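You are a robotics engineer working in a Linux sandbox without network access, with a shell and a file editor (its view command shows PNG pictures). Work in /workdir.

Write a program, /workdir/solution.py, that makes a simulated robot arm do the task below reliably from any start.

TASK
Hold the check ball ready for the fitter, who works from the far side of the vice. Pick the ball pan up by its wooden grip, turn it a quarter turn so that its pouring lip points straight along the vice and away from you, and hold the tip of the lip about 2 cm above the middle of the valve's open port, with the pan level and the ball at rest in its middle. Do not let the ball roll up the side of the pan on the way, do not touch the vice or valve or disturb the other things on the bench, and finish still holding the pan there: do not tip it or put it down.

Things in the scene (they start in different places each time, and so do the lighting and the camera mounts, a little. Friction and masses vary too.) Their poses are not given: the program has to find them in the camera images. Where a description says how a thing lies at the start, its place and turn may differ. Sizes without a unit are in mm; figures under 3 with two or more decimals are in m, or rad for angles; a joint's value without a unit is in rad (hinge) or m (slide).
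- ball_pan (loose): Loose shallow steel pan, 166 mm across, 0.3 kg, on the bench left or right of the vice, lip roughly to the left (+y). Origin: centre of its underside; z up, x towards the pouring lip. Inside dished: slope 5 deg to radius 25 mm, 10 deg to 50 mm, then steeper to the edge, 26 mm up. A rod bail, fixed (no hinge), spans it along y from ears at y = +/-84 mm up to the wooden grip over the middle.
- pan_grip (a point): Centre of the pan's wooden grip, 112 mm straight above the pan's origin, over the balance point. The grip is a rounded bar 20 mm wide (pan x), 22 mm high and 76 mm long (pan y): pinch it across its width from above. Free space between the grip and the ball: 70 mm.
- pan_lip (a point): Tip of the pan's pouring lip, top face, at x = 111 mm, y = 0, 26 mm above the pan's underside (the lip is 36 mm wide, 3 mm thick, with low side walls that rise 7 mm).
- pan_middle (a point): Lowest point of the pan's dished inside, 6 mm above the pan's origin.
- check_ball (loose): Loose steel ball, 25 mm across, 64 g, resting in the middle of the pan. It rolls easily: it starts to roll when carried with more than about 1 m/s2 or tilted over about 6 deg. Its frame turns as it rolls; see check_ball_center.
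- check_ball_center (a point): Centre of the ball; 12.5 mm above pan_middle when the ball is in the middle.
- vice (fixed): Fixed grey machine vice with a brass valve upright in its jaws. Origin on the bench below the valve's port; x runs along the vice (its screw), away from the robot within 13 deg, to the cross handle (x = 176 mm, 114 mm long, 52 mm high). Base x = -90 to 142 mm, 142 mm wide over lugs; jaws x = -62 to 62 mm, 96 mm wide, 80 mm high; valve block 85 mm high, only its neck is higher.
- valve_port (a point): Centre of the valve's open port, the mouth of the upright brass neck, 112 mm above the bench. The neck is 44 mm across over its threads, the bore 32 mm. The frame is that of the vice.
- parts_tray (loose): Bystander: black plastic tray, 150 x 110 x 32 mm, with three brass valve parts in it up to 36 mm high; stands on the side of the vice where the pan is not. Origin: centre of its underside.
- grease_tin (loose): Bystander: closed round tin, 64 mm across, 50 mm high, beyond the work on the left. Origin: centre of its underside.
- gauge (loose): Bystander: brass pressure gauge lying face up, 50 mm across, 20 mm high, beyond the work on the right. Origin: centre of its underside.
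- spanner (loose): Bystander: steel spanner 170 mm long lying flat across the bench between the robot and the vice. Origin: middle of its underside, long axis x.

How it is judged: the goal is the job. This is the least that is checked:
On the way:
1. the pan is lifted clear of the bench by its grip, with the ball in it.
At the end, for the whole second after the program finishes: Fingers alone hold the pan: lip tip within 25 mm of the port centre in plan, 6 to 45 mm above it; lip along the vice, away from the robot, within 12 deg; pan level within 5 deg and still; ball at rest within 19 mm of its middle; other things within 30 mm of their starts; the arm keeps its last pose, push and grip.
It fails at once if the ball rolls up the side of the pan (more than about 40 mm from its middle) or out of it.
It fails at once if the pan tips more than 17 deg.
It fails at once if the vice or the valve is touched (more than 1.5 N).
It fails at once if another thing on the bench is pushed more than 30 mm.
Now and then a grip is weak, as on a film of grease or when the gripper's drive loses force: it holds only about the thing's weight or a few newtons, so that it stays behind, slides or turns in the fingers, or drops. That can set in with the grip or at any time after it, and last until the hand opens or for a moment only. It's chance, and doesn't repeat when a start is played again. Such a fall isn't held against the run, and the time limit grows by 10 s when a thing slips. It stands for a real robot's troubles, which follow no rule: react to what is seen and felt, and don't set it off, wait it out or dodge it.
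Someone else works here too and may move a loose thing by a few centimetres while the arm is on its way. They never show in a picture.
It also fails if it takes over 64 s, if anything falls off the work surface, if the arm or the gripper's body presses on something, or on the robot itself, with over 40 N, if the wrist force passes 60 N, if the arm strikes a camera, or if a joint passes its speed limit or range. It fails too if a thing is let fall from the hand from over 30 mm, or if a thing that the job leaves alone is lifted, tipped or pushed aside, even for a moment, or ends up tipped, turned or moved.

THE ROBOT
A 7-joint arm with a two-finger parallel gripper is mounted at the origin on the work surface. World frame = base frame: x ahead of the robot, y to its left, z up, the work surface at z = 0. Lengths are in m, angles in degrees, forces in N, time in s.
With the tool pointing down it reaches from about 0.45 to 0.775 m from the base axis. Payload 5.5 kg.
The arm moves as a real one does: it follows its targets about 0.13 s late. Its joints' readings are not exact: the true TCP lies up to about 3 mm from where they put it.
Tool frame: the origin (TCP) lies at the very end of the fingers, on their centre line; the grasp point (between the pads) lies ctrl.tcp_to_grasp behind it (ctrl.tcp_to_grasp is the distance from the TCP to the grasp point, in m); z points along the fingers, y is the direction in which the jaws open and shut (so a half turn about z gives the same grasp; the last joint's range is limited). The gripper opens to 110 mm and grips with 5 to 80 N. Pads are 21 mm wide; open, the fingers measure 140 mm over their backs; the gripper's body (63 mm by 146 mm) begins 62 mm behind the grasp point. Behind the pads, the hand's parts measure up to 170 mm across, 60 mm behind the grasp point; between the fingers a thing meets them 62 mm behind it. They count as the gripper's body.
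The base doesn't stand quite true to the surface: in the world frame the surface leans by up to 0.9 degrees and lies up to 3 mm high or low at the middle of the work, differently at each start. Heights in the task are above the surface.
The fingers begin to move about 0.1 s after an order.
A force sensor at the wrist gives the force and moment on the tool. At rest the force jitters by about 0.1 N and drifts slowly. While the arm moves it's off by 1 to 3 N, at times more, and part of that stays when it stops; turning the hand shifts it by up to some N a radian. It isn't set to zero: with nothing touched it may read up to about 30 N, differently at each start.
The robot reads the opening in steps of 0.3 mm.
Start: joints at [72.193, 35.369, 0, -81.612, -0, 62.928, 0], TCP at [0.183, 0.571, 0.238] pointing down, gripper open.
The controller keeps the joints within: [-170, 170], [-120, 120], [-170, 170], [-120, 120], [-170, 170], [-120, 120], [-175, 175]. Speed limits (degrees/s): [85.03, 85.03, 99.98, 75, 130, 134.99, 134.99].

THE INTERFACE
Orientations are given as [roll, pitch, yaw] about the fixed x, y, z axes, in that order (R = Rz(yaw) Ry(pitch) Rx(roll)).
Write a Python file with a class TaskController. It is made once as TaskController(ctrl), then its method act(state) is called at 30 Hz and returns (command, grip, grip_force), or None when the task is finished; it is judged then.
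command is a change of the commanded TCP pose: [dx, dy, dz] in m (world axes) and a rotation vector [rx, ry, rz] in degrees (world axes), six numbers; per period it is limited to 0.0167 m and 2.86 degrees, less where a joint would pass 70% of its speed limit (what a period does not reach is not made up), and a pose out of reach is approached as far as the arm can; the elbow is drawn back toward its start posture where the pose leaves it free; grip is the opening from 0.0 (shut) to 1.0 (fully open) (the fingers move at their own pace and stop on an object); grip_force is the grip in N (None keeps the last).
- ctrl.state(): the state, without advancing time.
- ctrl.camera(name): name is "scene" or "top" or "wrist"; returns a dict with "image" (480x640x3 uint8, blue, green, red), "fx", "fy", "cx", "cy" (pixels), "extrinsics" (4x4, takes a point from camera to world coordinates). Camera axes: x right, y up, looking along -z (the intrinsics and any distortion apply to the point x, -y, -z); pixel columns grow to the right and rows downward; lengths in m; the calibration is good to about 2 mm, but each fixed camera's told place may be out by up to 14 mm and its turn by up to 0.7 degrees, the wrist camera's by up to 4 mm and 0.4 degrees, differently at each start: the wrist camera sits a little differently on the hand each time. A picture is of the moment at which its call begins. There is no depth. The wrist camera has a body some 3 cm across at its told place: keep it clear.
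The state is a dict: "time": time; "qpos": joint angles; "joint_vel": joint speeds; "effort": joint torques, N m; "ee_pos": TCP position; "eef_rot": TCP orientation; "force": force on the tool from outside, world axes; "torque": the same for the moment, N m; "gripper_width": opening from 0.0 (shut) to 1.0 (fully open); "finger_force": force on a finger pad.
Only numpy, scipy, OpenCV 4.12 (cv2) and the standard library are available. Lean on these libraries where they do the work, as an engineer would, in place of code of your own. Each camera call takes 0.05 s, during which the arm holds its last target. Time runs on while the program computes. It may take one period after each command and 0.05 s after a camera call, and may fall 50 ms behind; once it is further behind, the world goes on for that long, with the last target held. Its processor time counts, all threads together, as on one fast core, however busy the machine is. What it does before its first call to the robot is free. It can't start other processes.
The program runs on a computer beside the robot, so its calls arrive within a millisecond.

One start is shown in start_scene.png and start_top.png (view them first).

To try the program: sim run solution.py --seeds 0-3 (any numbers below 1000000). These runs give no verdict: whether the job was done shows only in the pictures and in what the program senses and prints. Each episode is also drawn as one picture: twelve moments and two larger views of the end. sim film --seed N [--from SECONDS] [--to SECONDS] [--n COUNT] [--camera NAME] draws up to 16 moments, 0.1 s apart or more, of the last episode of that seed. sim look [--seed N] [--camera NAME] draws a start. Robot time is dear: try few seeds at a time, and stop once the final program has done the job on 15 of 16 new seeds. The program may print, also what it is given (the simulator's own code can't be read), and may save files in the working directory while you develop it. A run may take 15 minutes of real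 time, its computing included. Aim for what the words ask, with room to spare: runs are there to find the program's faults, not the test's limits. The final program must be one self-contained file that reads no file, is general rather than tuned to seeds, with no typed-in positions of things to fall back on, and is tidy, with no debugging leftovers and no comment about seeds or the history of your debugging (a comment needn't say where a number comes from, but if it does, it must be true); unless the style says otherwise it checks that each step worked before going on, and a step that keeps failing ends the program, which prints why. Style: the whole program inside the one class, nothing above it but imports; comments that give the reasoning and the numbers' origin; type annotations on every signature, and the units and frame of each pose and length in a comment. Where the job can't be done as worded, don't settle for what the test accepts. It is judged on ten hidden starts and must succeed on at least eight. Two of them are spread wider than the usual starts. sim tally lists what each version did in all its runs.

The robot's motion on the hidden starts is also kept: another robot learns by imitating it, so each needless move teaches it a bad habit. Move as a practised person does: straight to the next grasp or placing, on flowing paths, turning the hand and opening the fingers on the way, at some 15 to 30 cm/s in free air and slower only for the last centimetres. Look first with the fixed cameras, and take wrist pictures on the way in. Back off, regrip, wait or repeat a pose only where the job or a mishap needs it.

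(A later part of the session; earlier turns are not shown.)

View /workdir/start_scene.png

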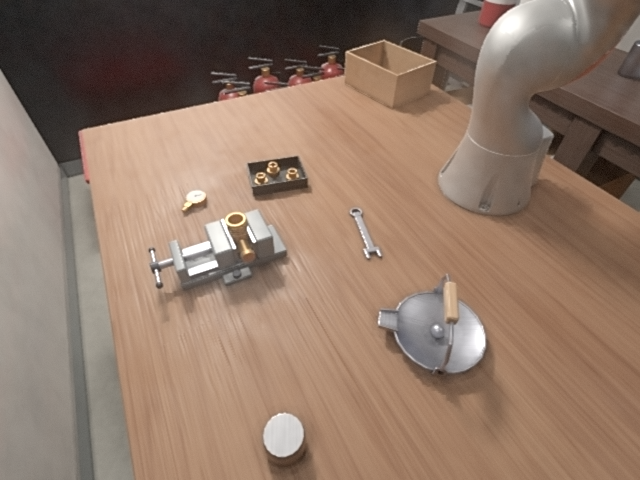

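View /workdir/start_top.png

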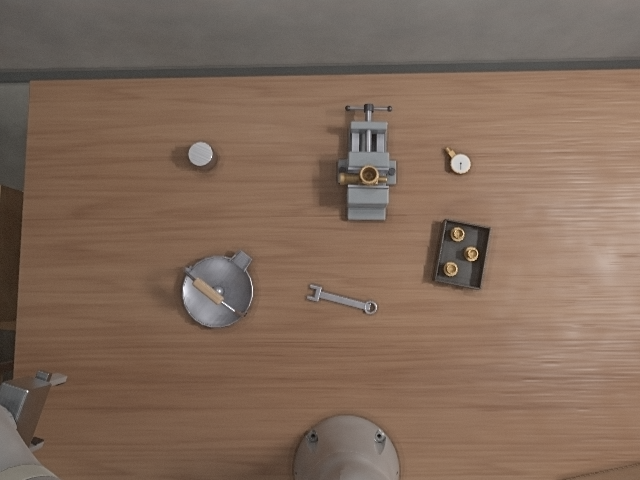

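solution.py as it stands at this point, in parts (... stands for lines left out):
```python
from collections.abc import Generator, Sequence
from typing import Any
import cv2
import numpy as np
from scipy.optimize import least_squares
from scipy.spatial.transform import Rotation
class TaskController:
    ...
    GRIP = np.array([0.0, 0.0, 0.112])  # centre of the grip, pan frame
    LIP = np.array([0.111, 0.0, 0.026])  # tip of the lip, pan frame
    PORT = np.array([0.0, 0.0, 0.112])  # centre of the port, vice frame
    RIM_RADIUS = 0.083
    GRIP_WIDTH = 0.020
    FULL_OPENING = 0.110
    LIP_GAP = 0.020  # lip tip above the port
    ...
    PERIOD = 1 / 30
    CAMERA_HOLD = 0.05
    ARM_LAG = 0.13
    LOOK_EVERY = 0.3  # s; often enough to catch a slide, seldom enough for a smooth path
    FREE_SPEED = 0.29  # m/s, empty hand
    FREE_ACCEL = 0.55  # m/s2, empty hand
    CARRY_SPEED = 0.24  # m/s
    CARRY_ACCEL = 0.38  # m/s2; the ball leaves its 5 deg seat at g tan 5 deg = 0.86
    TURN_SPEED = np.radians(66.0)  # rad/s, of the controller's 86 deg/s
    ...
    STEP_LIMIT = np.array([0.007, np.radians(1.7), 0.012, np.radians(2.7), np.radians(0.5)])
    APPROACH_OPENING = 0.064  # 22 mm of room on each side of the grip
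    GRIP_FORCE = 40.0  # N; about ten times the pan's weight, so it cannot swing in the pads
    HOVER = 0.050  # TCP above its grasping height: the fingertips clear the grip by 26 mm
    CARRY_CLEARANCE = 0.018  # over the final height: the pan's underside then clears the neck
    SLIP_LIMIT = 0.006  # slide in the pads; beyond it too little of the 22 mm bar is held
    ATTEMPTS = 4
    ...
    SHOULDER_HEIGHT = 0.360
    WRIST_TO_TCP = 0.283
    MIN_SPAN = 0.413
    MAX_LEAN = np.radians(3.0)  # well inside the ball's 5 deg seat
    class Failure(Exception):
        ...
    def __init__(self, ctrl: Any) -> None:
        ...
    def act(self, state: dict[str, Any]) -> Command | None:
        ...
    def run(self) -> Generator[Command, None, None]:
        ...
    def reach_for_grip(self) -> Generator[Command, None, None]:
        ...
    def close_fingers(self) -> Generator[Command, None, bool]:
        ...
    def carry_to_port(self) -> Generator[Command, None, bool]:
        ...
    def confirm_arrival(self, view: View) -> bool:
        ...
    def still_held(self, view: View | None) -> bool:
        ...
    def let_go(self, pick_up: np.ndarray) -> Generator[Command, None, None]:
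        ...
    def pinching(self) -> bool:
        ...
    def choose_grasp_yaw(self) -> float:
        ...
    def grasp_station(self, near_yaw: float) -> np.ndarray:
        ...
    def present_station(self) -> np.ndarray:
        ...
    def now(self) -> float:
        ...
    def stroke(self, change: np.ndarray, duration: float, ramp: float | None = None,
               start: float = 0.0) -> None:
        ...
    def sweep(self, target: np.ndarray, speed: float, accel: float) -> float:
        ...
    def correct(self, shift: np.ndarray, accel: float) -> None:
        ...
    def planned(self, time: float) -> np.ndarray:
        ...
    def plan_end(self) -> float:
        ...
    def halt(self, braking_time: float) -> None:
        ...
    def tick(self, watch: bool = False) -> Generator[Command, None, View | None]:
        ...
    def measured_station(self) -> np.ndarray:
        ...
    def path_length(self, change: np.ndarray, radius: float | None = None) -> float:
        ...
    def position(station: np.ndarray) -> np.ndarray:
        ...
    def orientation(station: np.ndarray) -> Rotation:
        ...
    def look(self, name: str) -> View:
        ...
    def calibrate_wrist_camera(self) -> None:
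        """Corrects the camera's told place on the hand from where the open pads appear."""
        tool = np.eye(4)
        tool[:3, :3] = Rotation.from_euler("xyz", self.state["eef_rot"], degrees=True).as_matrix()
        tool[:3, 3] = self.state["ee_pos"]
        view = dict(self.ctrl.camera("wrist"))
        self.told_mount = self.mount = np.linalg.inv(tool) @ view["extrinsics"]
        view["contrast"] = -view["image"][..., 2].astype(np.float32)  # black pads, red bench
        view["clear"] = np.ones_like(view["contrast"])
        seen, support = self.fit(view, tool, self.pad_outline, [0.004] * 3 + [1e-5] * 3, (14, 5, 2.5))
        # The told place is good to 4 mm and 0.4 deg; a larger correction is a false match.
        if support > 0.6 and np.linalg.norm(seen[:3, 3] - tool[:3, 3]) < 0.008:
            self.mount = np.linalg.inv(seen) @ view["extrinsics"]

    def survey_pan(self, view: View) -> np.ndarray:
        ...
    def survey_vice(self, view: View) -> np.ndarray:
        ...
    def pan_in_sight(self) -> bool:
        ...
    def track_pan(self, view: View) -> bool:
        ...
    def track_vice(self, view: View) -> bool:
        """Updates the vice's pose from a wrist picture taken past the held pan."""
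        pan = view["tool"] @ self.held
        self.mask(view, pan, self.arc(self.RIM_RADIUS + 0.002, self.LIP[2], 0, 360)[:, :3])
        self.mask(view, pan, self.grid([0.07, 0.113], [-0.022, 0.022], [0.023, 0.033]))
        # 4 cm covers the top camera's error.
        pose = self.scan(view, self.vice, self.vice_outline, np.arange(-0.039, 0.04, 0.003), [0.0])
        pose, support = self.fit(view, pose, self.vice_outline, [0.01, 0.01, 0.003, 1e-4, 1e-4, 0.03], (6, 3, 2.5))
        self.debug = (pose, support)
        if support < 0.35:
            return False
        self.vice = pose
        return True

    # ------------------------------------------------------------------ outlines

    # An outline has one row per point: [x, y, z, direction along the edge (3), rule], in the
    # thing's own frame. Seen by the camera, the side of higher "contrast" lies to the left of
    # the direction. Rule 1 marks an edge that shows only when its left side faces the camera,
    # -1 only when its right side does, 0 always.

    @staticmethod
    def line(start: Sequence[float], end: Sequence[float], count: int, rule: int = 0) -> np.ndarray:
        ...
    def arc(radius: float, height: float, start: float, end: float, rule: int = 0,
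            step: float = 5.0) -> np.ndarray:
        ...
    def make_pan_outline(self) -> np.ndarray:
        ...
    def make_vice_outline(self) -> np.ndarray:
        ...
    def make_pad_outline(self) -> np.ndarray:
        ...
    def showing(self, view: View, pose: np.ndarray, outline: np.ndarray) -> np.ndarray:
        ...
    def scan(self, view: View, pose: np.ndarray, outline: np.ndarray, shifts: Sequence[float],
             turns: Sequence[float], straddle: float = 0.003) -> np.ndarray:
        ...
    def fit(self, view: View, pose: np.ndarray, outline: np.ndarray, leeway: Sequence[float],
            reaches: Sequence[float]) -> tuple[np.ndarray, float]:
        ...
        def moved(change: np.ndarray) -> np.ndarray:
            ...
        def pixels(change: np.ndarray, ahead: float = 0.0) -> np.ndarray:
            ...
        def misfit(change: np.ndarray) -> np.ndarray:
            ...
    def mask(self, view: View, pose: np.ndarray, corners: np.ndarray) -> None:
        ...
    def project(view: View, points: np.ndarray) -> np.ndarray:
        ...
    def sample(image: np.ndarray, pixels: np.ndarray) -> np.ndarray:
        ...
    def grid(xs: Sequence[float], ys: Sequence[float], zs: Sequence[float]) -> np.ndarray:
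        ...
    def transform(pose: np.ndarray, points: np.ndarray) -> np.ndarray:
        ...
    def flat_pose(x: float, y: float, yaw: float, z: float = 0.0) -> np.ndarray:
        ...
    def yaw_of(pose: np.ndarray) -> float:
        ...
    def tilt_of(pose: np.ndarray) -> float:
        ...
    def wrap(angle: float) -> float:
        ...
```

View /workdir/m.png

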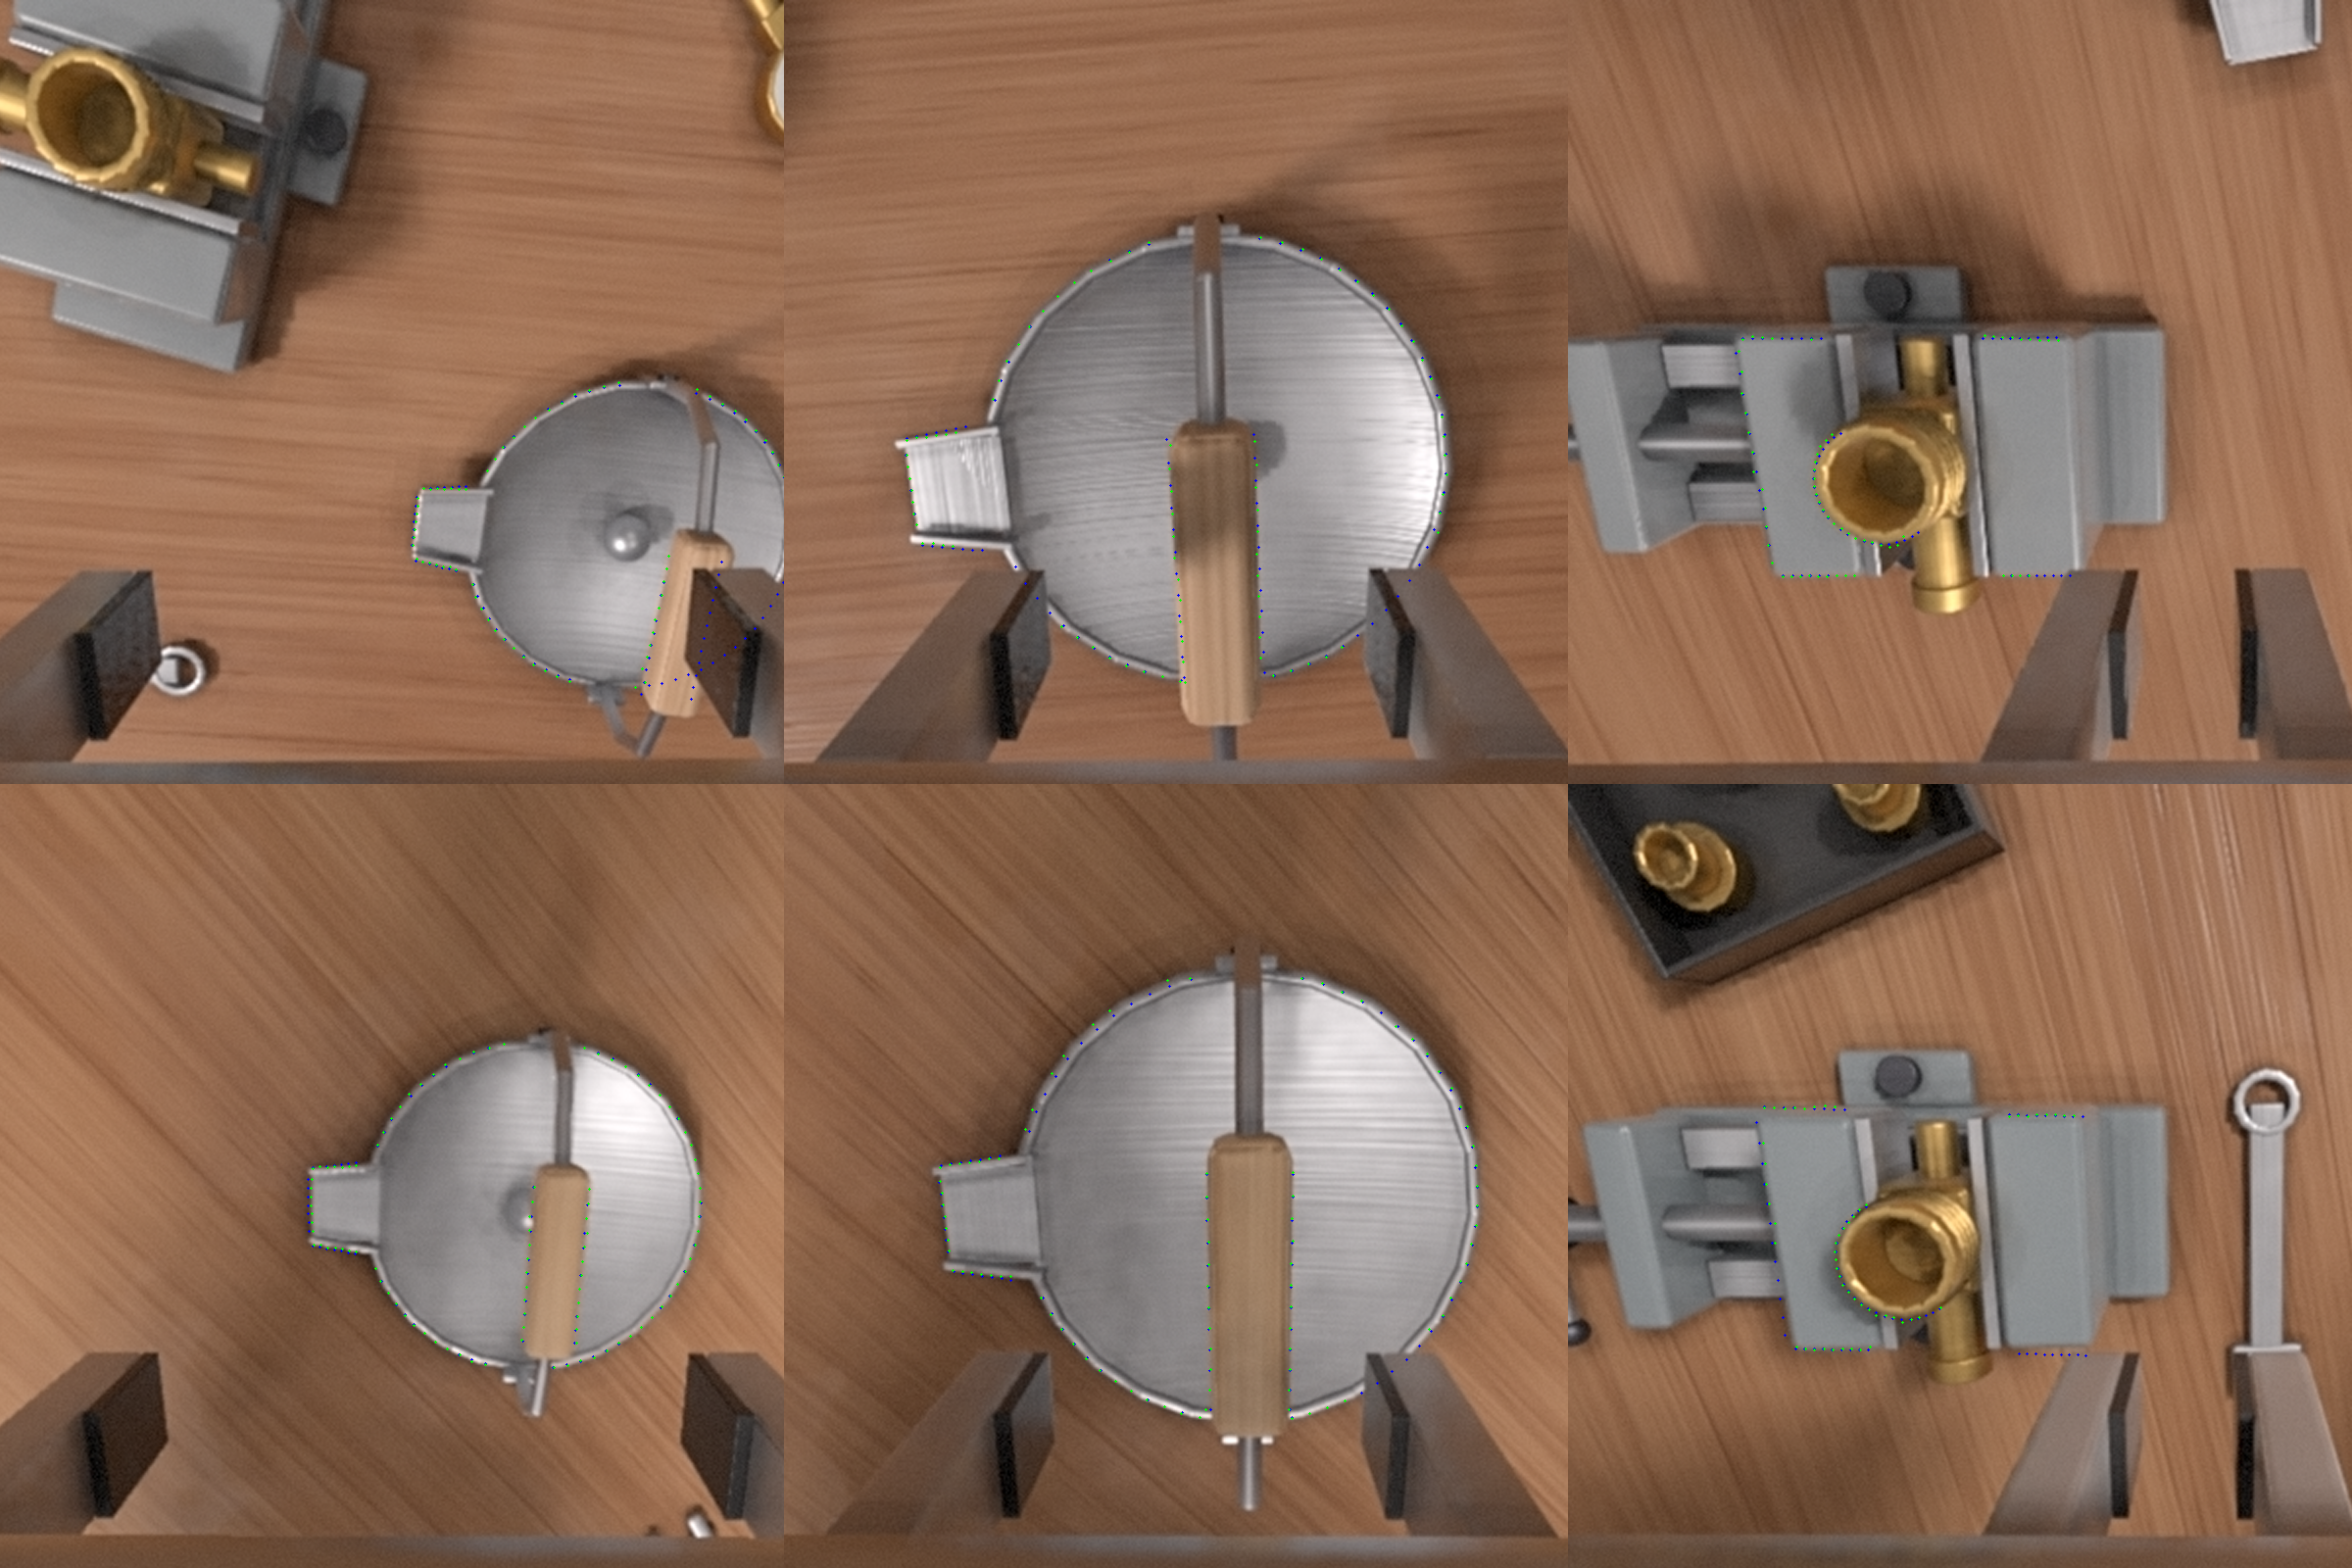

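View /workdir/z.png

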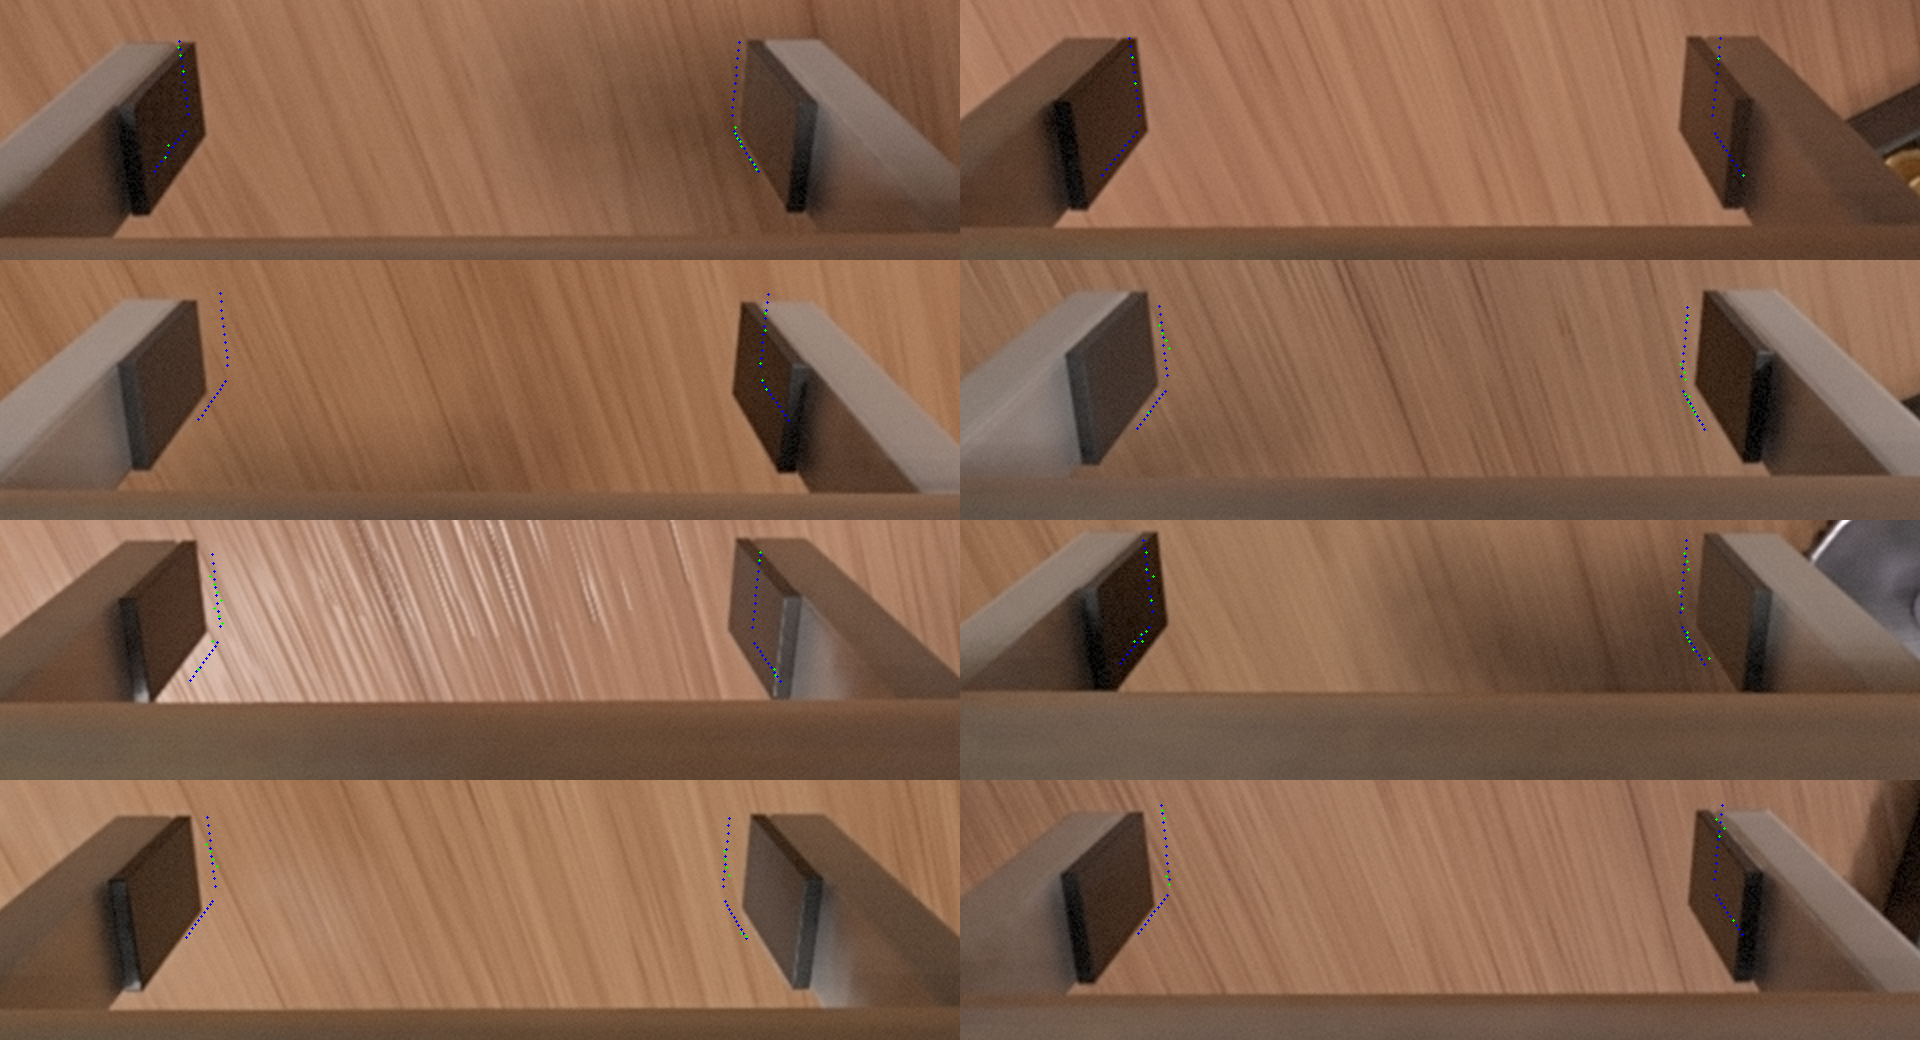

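```bash
cd /workdir; python3 - <<'E'
s=open('solution.py').read()
a=s.index('    # An outline has one row'); b=s.index('    def scan(')
s=s[:a]+'''    # An outline has one row per point, in the thing's own frame: its place (3), the direction
    # along the edge (3) and a "facing" vector (3). Seen by the camera, the side of higher
    # "contrast" is on the left of the direction. The point counts only when the camera lies on
    # the facing side of it; from elsewhere it is hidden or has no clean background.

    @staticmethod
    def line(start: Sequence[float], end: Sequence[float], count: int,
             facing: Sequence[float] = (0.0, 0.0, 1.0)) -> np.ndarray:
        along = np.subtract(end, start) / np.linalg.norm(np.subtract(end, start))
        return np.hstack([np.linspace(start, end, count), np.tile([*along, *facing], (count, 1))])

    @staticmethod
    def arc(radius: float, height: float, degrees: np.ndarray) -> np.ndarray:
        """Points on a level circle about the z axis, directed anticlockwise and facing up."""
        cos, sin = np.cos(np.radians(degrees)), np.sin(np.radians(degrees))
        zero = np.zeros_like(cos)
        return np.column_stack([radius * cos, radius * sin, zero + height,
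                                -sin, cos, zero, zero, zero, zero + 1.0])

    def make_pan_outline(self) -> np.ndarray:
        """Rim (less the ears), lip and the long sides of the grip; pan frame."""
        rim = [self.arc(self.RIM_RADIUS, self.LIP[2], np.r_[22:78:5.5, 103:258:5.5, 283:339:5.5])]
        # The taper of the lip's walls was measured in wrist pictures.
        lip = [self.line([0.087, -0.0228, 0.03], [0.108, -0.0196, 0.03], 7),
               self.line([0.111, -0.013, 0.026], [0.111, 0.013, 0.026], 7),
               self.line([0.108, 0.0196, 0.03], [0.087, 0.0228, 0.03], 7)]
        grip = [self.line([0.01, 0.03, 0.117], [0.01, -0.03, 0.117], 12),
                self.line([-0.01, -0.03, 0.117], [-0.01, 0.03, 0.117], 12)]
        return np.vstack(rim + lip + grip)

    def make_vice_outline(self) -> np.ndarray:
        """Mouth of the neck, top edges of the jaws and outer edges of the lugs; vice frame."""
        # The steel is outside the mouth, and only its far half stands clear of the threads.
        mouth = self.arc(0.021, self.PORT[2], np.arange(0, 360, 8))
        mouth[:, 3:6] *= -1
        mouth[:, 6:9] = -mouth[:, :3] * [1, 1, 0]
        edges = [mouth, self.line([0.0615, -0.042, 0.079], [0.0615, 0.042, 0.079], 12, (-1, 0, 0))]
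        for near, far in ((0.029, 0.058), (-0.058, -0.031)):
            edges += [self.line([near, -0.0478, 0.079], [far, -0.0478, 0.079], 10, (0, 1, 0)),
                      self.line([far, 0.0478, 0.079], [near, 0.0478, 0.079], 10, (0, -1, 0))]
        # The lugs' length and height were measured in wrist pictures. The jaws hide the far one.
        edges += [self.line([0.006, -0.071, 0.012], [0.048, -0.071, 0.012], 12, (0, -1, 0.25)),
                  self.line([0.048, 0.071, 0.012], [0.006, 0.071, 0.012], 12, (0, 1, 0.25))]
        return np.vstack(edges)

    def make_pad_outline(self) -> np.ndarray:
        """The edges of the fully open pads that stand against the bench; tool frame."""
        y, back = self.FULL_OPENING / 2, (0, 0, -1)
        return np.vstack([self.line([-0.008, y, 0.0], [0.008, y, 0.0], 10, back),
                          self.line([0.0105, y, -0.002], [0.0105, y, -0.016], 10, back),
                          self.line([0.008, -y, 0.0], [-0.008, -y, 0.0], 10, back),
                          self.line([0.0105, -y, -0.016], [0.0105, -y, -0.002], 10, back)])

    def showing(self, view: View, pose: np.ndarray, outline: np.ndarray) -> np.ndarray:
        """The rows of an outline that face this camera."""
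        camera = self.transform(np.linalg.inv(pose), view["extrinsics"][:3, 3])  # thing's frame
        return outline[np.sum(outline[:, 6:9] * (camera - outline[:, :3]), axis=1) > 0.0]

'''+s[b:]
s=s.replace('self.arc(self.RIM_RADIUS + 0.002, self.LIP[2], 0, 360)','self.arc(self.RIM_RADIUS + 0.002, self.LIP[2], np.arange(0, 360, 15))')
s=s.replace('''= -view["image"][..., 2].astype(np.float32)  # black pads, red bench''','''= view["image"][..., 2].astype(np.float32)  # red: bench high, pads low''')
open('solution.py','w').write(s)
E
cat > devtail.py <<'E'

import pickle as _pk, time as _t
_Base=TaskController
class TaskController(_Base):
    def __init__(s,ctrl):
        super().__init__(ctrl); s.log=[]; s.pics=[]; s.cpu=[]
    def look(s,name):
        v=super().look(name); s.pics.append((name,s.state,v)); v['pre']=dict(pan=s.pan,vice=s.vice,held=s.held); return v
    def act(s,st):
        t=_t.process_time(); r=super().act(st); s.cpu.append(_t.process_time()-t)
        s.log.append((st,s.sent.copy(),s.goal.copy(),s.opening,s.pan.copy(),s.vice.copy(),s.held.copy()))
        if r is None:
            sc=s.ctrl.camera('scene')
            name=f'/workdir/data/r_{_t.time():.2f}.pkl'
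            pics=[(n,a,{k:x for k,x in v.items() if k not in('warmth','contrast','clear')}) for n,a,v in s.pics]
            _pk.dump(dict(log=s.log,pics=pics,mount=s.mount,told=s.told_mount,scene=sc,cpu=s.cpu),open(name,'wb'))
            print(name,'t=%.2f'%st['time'],'mount',np.round(1e3*(s.mount-s.told_mount)[:3,3],1),'cpu max %.3f'%max(s.cpu[1:]),'vice z %.1f'%(1e3*s.vice[2,3]),'pan z %.1f'%(1e3*s.pan[2,3]))
        return r
E
OMP_NUM_THREADS=1 python3 off.py 2>/dev/null | grep -v False; cat solution.py devtail.py > dev.py; sim run dev.py --seeds 0-1
```

```text
0 [-2.1  0.7  2. ] 40 0.53 0.029
1 [-1.8 -3.3  1.2] 40 0.32 0.024
2 [-3.1 -0.1 -0.1] 40 0.26 0.02
3 [ 0.1 -0.5  2.2] 40 0.26 0.023
4 [ 0.6 -0.5 -2.4] 40 0.43 0.022
5 [ 2.8  0.4 -1.1] 40 0.22 0.024
6 [-0.2  0.6  3.4] 40 0.42 0.02
7 [-0.4 -1.7  1.4] 40 0.38 0.034
8 [-1.1 -2.   1.2] 40 0.31 0.036
9 [-0.2  1.   1.4] 40 0.24 0.028
10 [-2.5 -3.1 -1.3] 40 0.34 0.025
11 [-3.1  0.6 -0.9] 40 0.2 0.029
12 [ 1.2 -1.   3. ] 40 0.22 0.032
13 [-0.4  1.4  2.1] 40 0.21 0.03
14 [-1.9  0.2  1.2] 40 0.22 0.033
15 [ 0.4 -4.3  3. ] 40 0.2 0.022
                 vice True [646.7 -73.8  -2.7  -0.    0.  -12.9] 0.65 0.056
pan True [ 479.4 -303.9   -0.2    0.     1.4   88.8] 0.69 0.78 0.07
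                 vice True [646.4 -74.3  -2.4  -0.   -0.  -12.2] 0.49 0.056
pan True [ 479.7 -304.1    1.5    0.1   -0.7   88. ] 0.89 0.89 0.074
pan True [ 479.7 -304.2    1.1    0.1   -0.9   88.2] 0.96 0.77 0.07
pan True [ 479.6 -304.3    0.7    0.1   -0.9   88. ] 0.86 0.87 0.07
pan True [ 479.1 -304.2   -1.5    2.8   -1.    88.6] 0.81 0.89 0.076
                 vice True [649.4 -75.6  -2.8   0.    0.  -11.6] 0.8 0.048
pan True [427.9 271.3   0.8   0.1   0.2 135.6] 0.6 0.83 0.073
pan True [428.6 269.7  -0.7   0.1   2.1 136. ] 0.67 0.84 0.076
pan True [428.8 269.6   0.1   0.1   1.  135.9] 0.94 0.66 0.069
pan True [428.9 269.5  -1.    0.    0.7 135.7] 0.96 0.66 0.076
pan True [428.7 269.7  -0.9   0.    0.7 135.6] 0.95 0.73 0.072
pan True [428.4 269.7  -2.    0.    0.7 135.7] 0.96 0.75 0.07
pan True [427.8 269.1  -3.7   0.    0.8 135.5] 0.81 0.96 0.073
                 vice True [482.2 -70.2  -7.   -0.    0.  -11.9] 0.72 0.057
seed 0: ran (8.37 s)
  peaks (forces smoothed over 0.04 s; joint_speed as a share of its limit): {'wrist_N': 6.13, 'joint_speed': 0.34}
  printed:
    The pan has slipped 7 mm in the fingers.
    Stopped: todo
    /workdir/data/r_1799222083.00.pkl t=6.97 mount [-2.1  0.7  2. ] cpu max 0.120 vice z 0.0 pan z -1.8
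seed 1: ran (8.55 s)
  peaks (forces smoothed over 0.04 s; joint_speed as a share of its limit): {'wrist_N': 5.16, 'joint_speed': 0.33}
  printed:
    The pan has slipped 6 mm in the fingers.
    Stopped: todo
    /workdir/data/r_1799222084.07.pkl t=7.15 mount [-1.8 -3.3  1.2] cpu max 0.113 vice z 0.0 pan z -0.4
seed 0 drawn, picture: /workdir/pics/film_6_0.png
seed 1 drawn, picture: /workdir/pics/film_6_1.png
2 run
```

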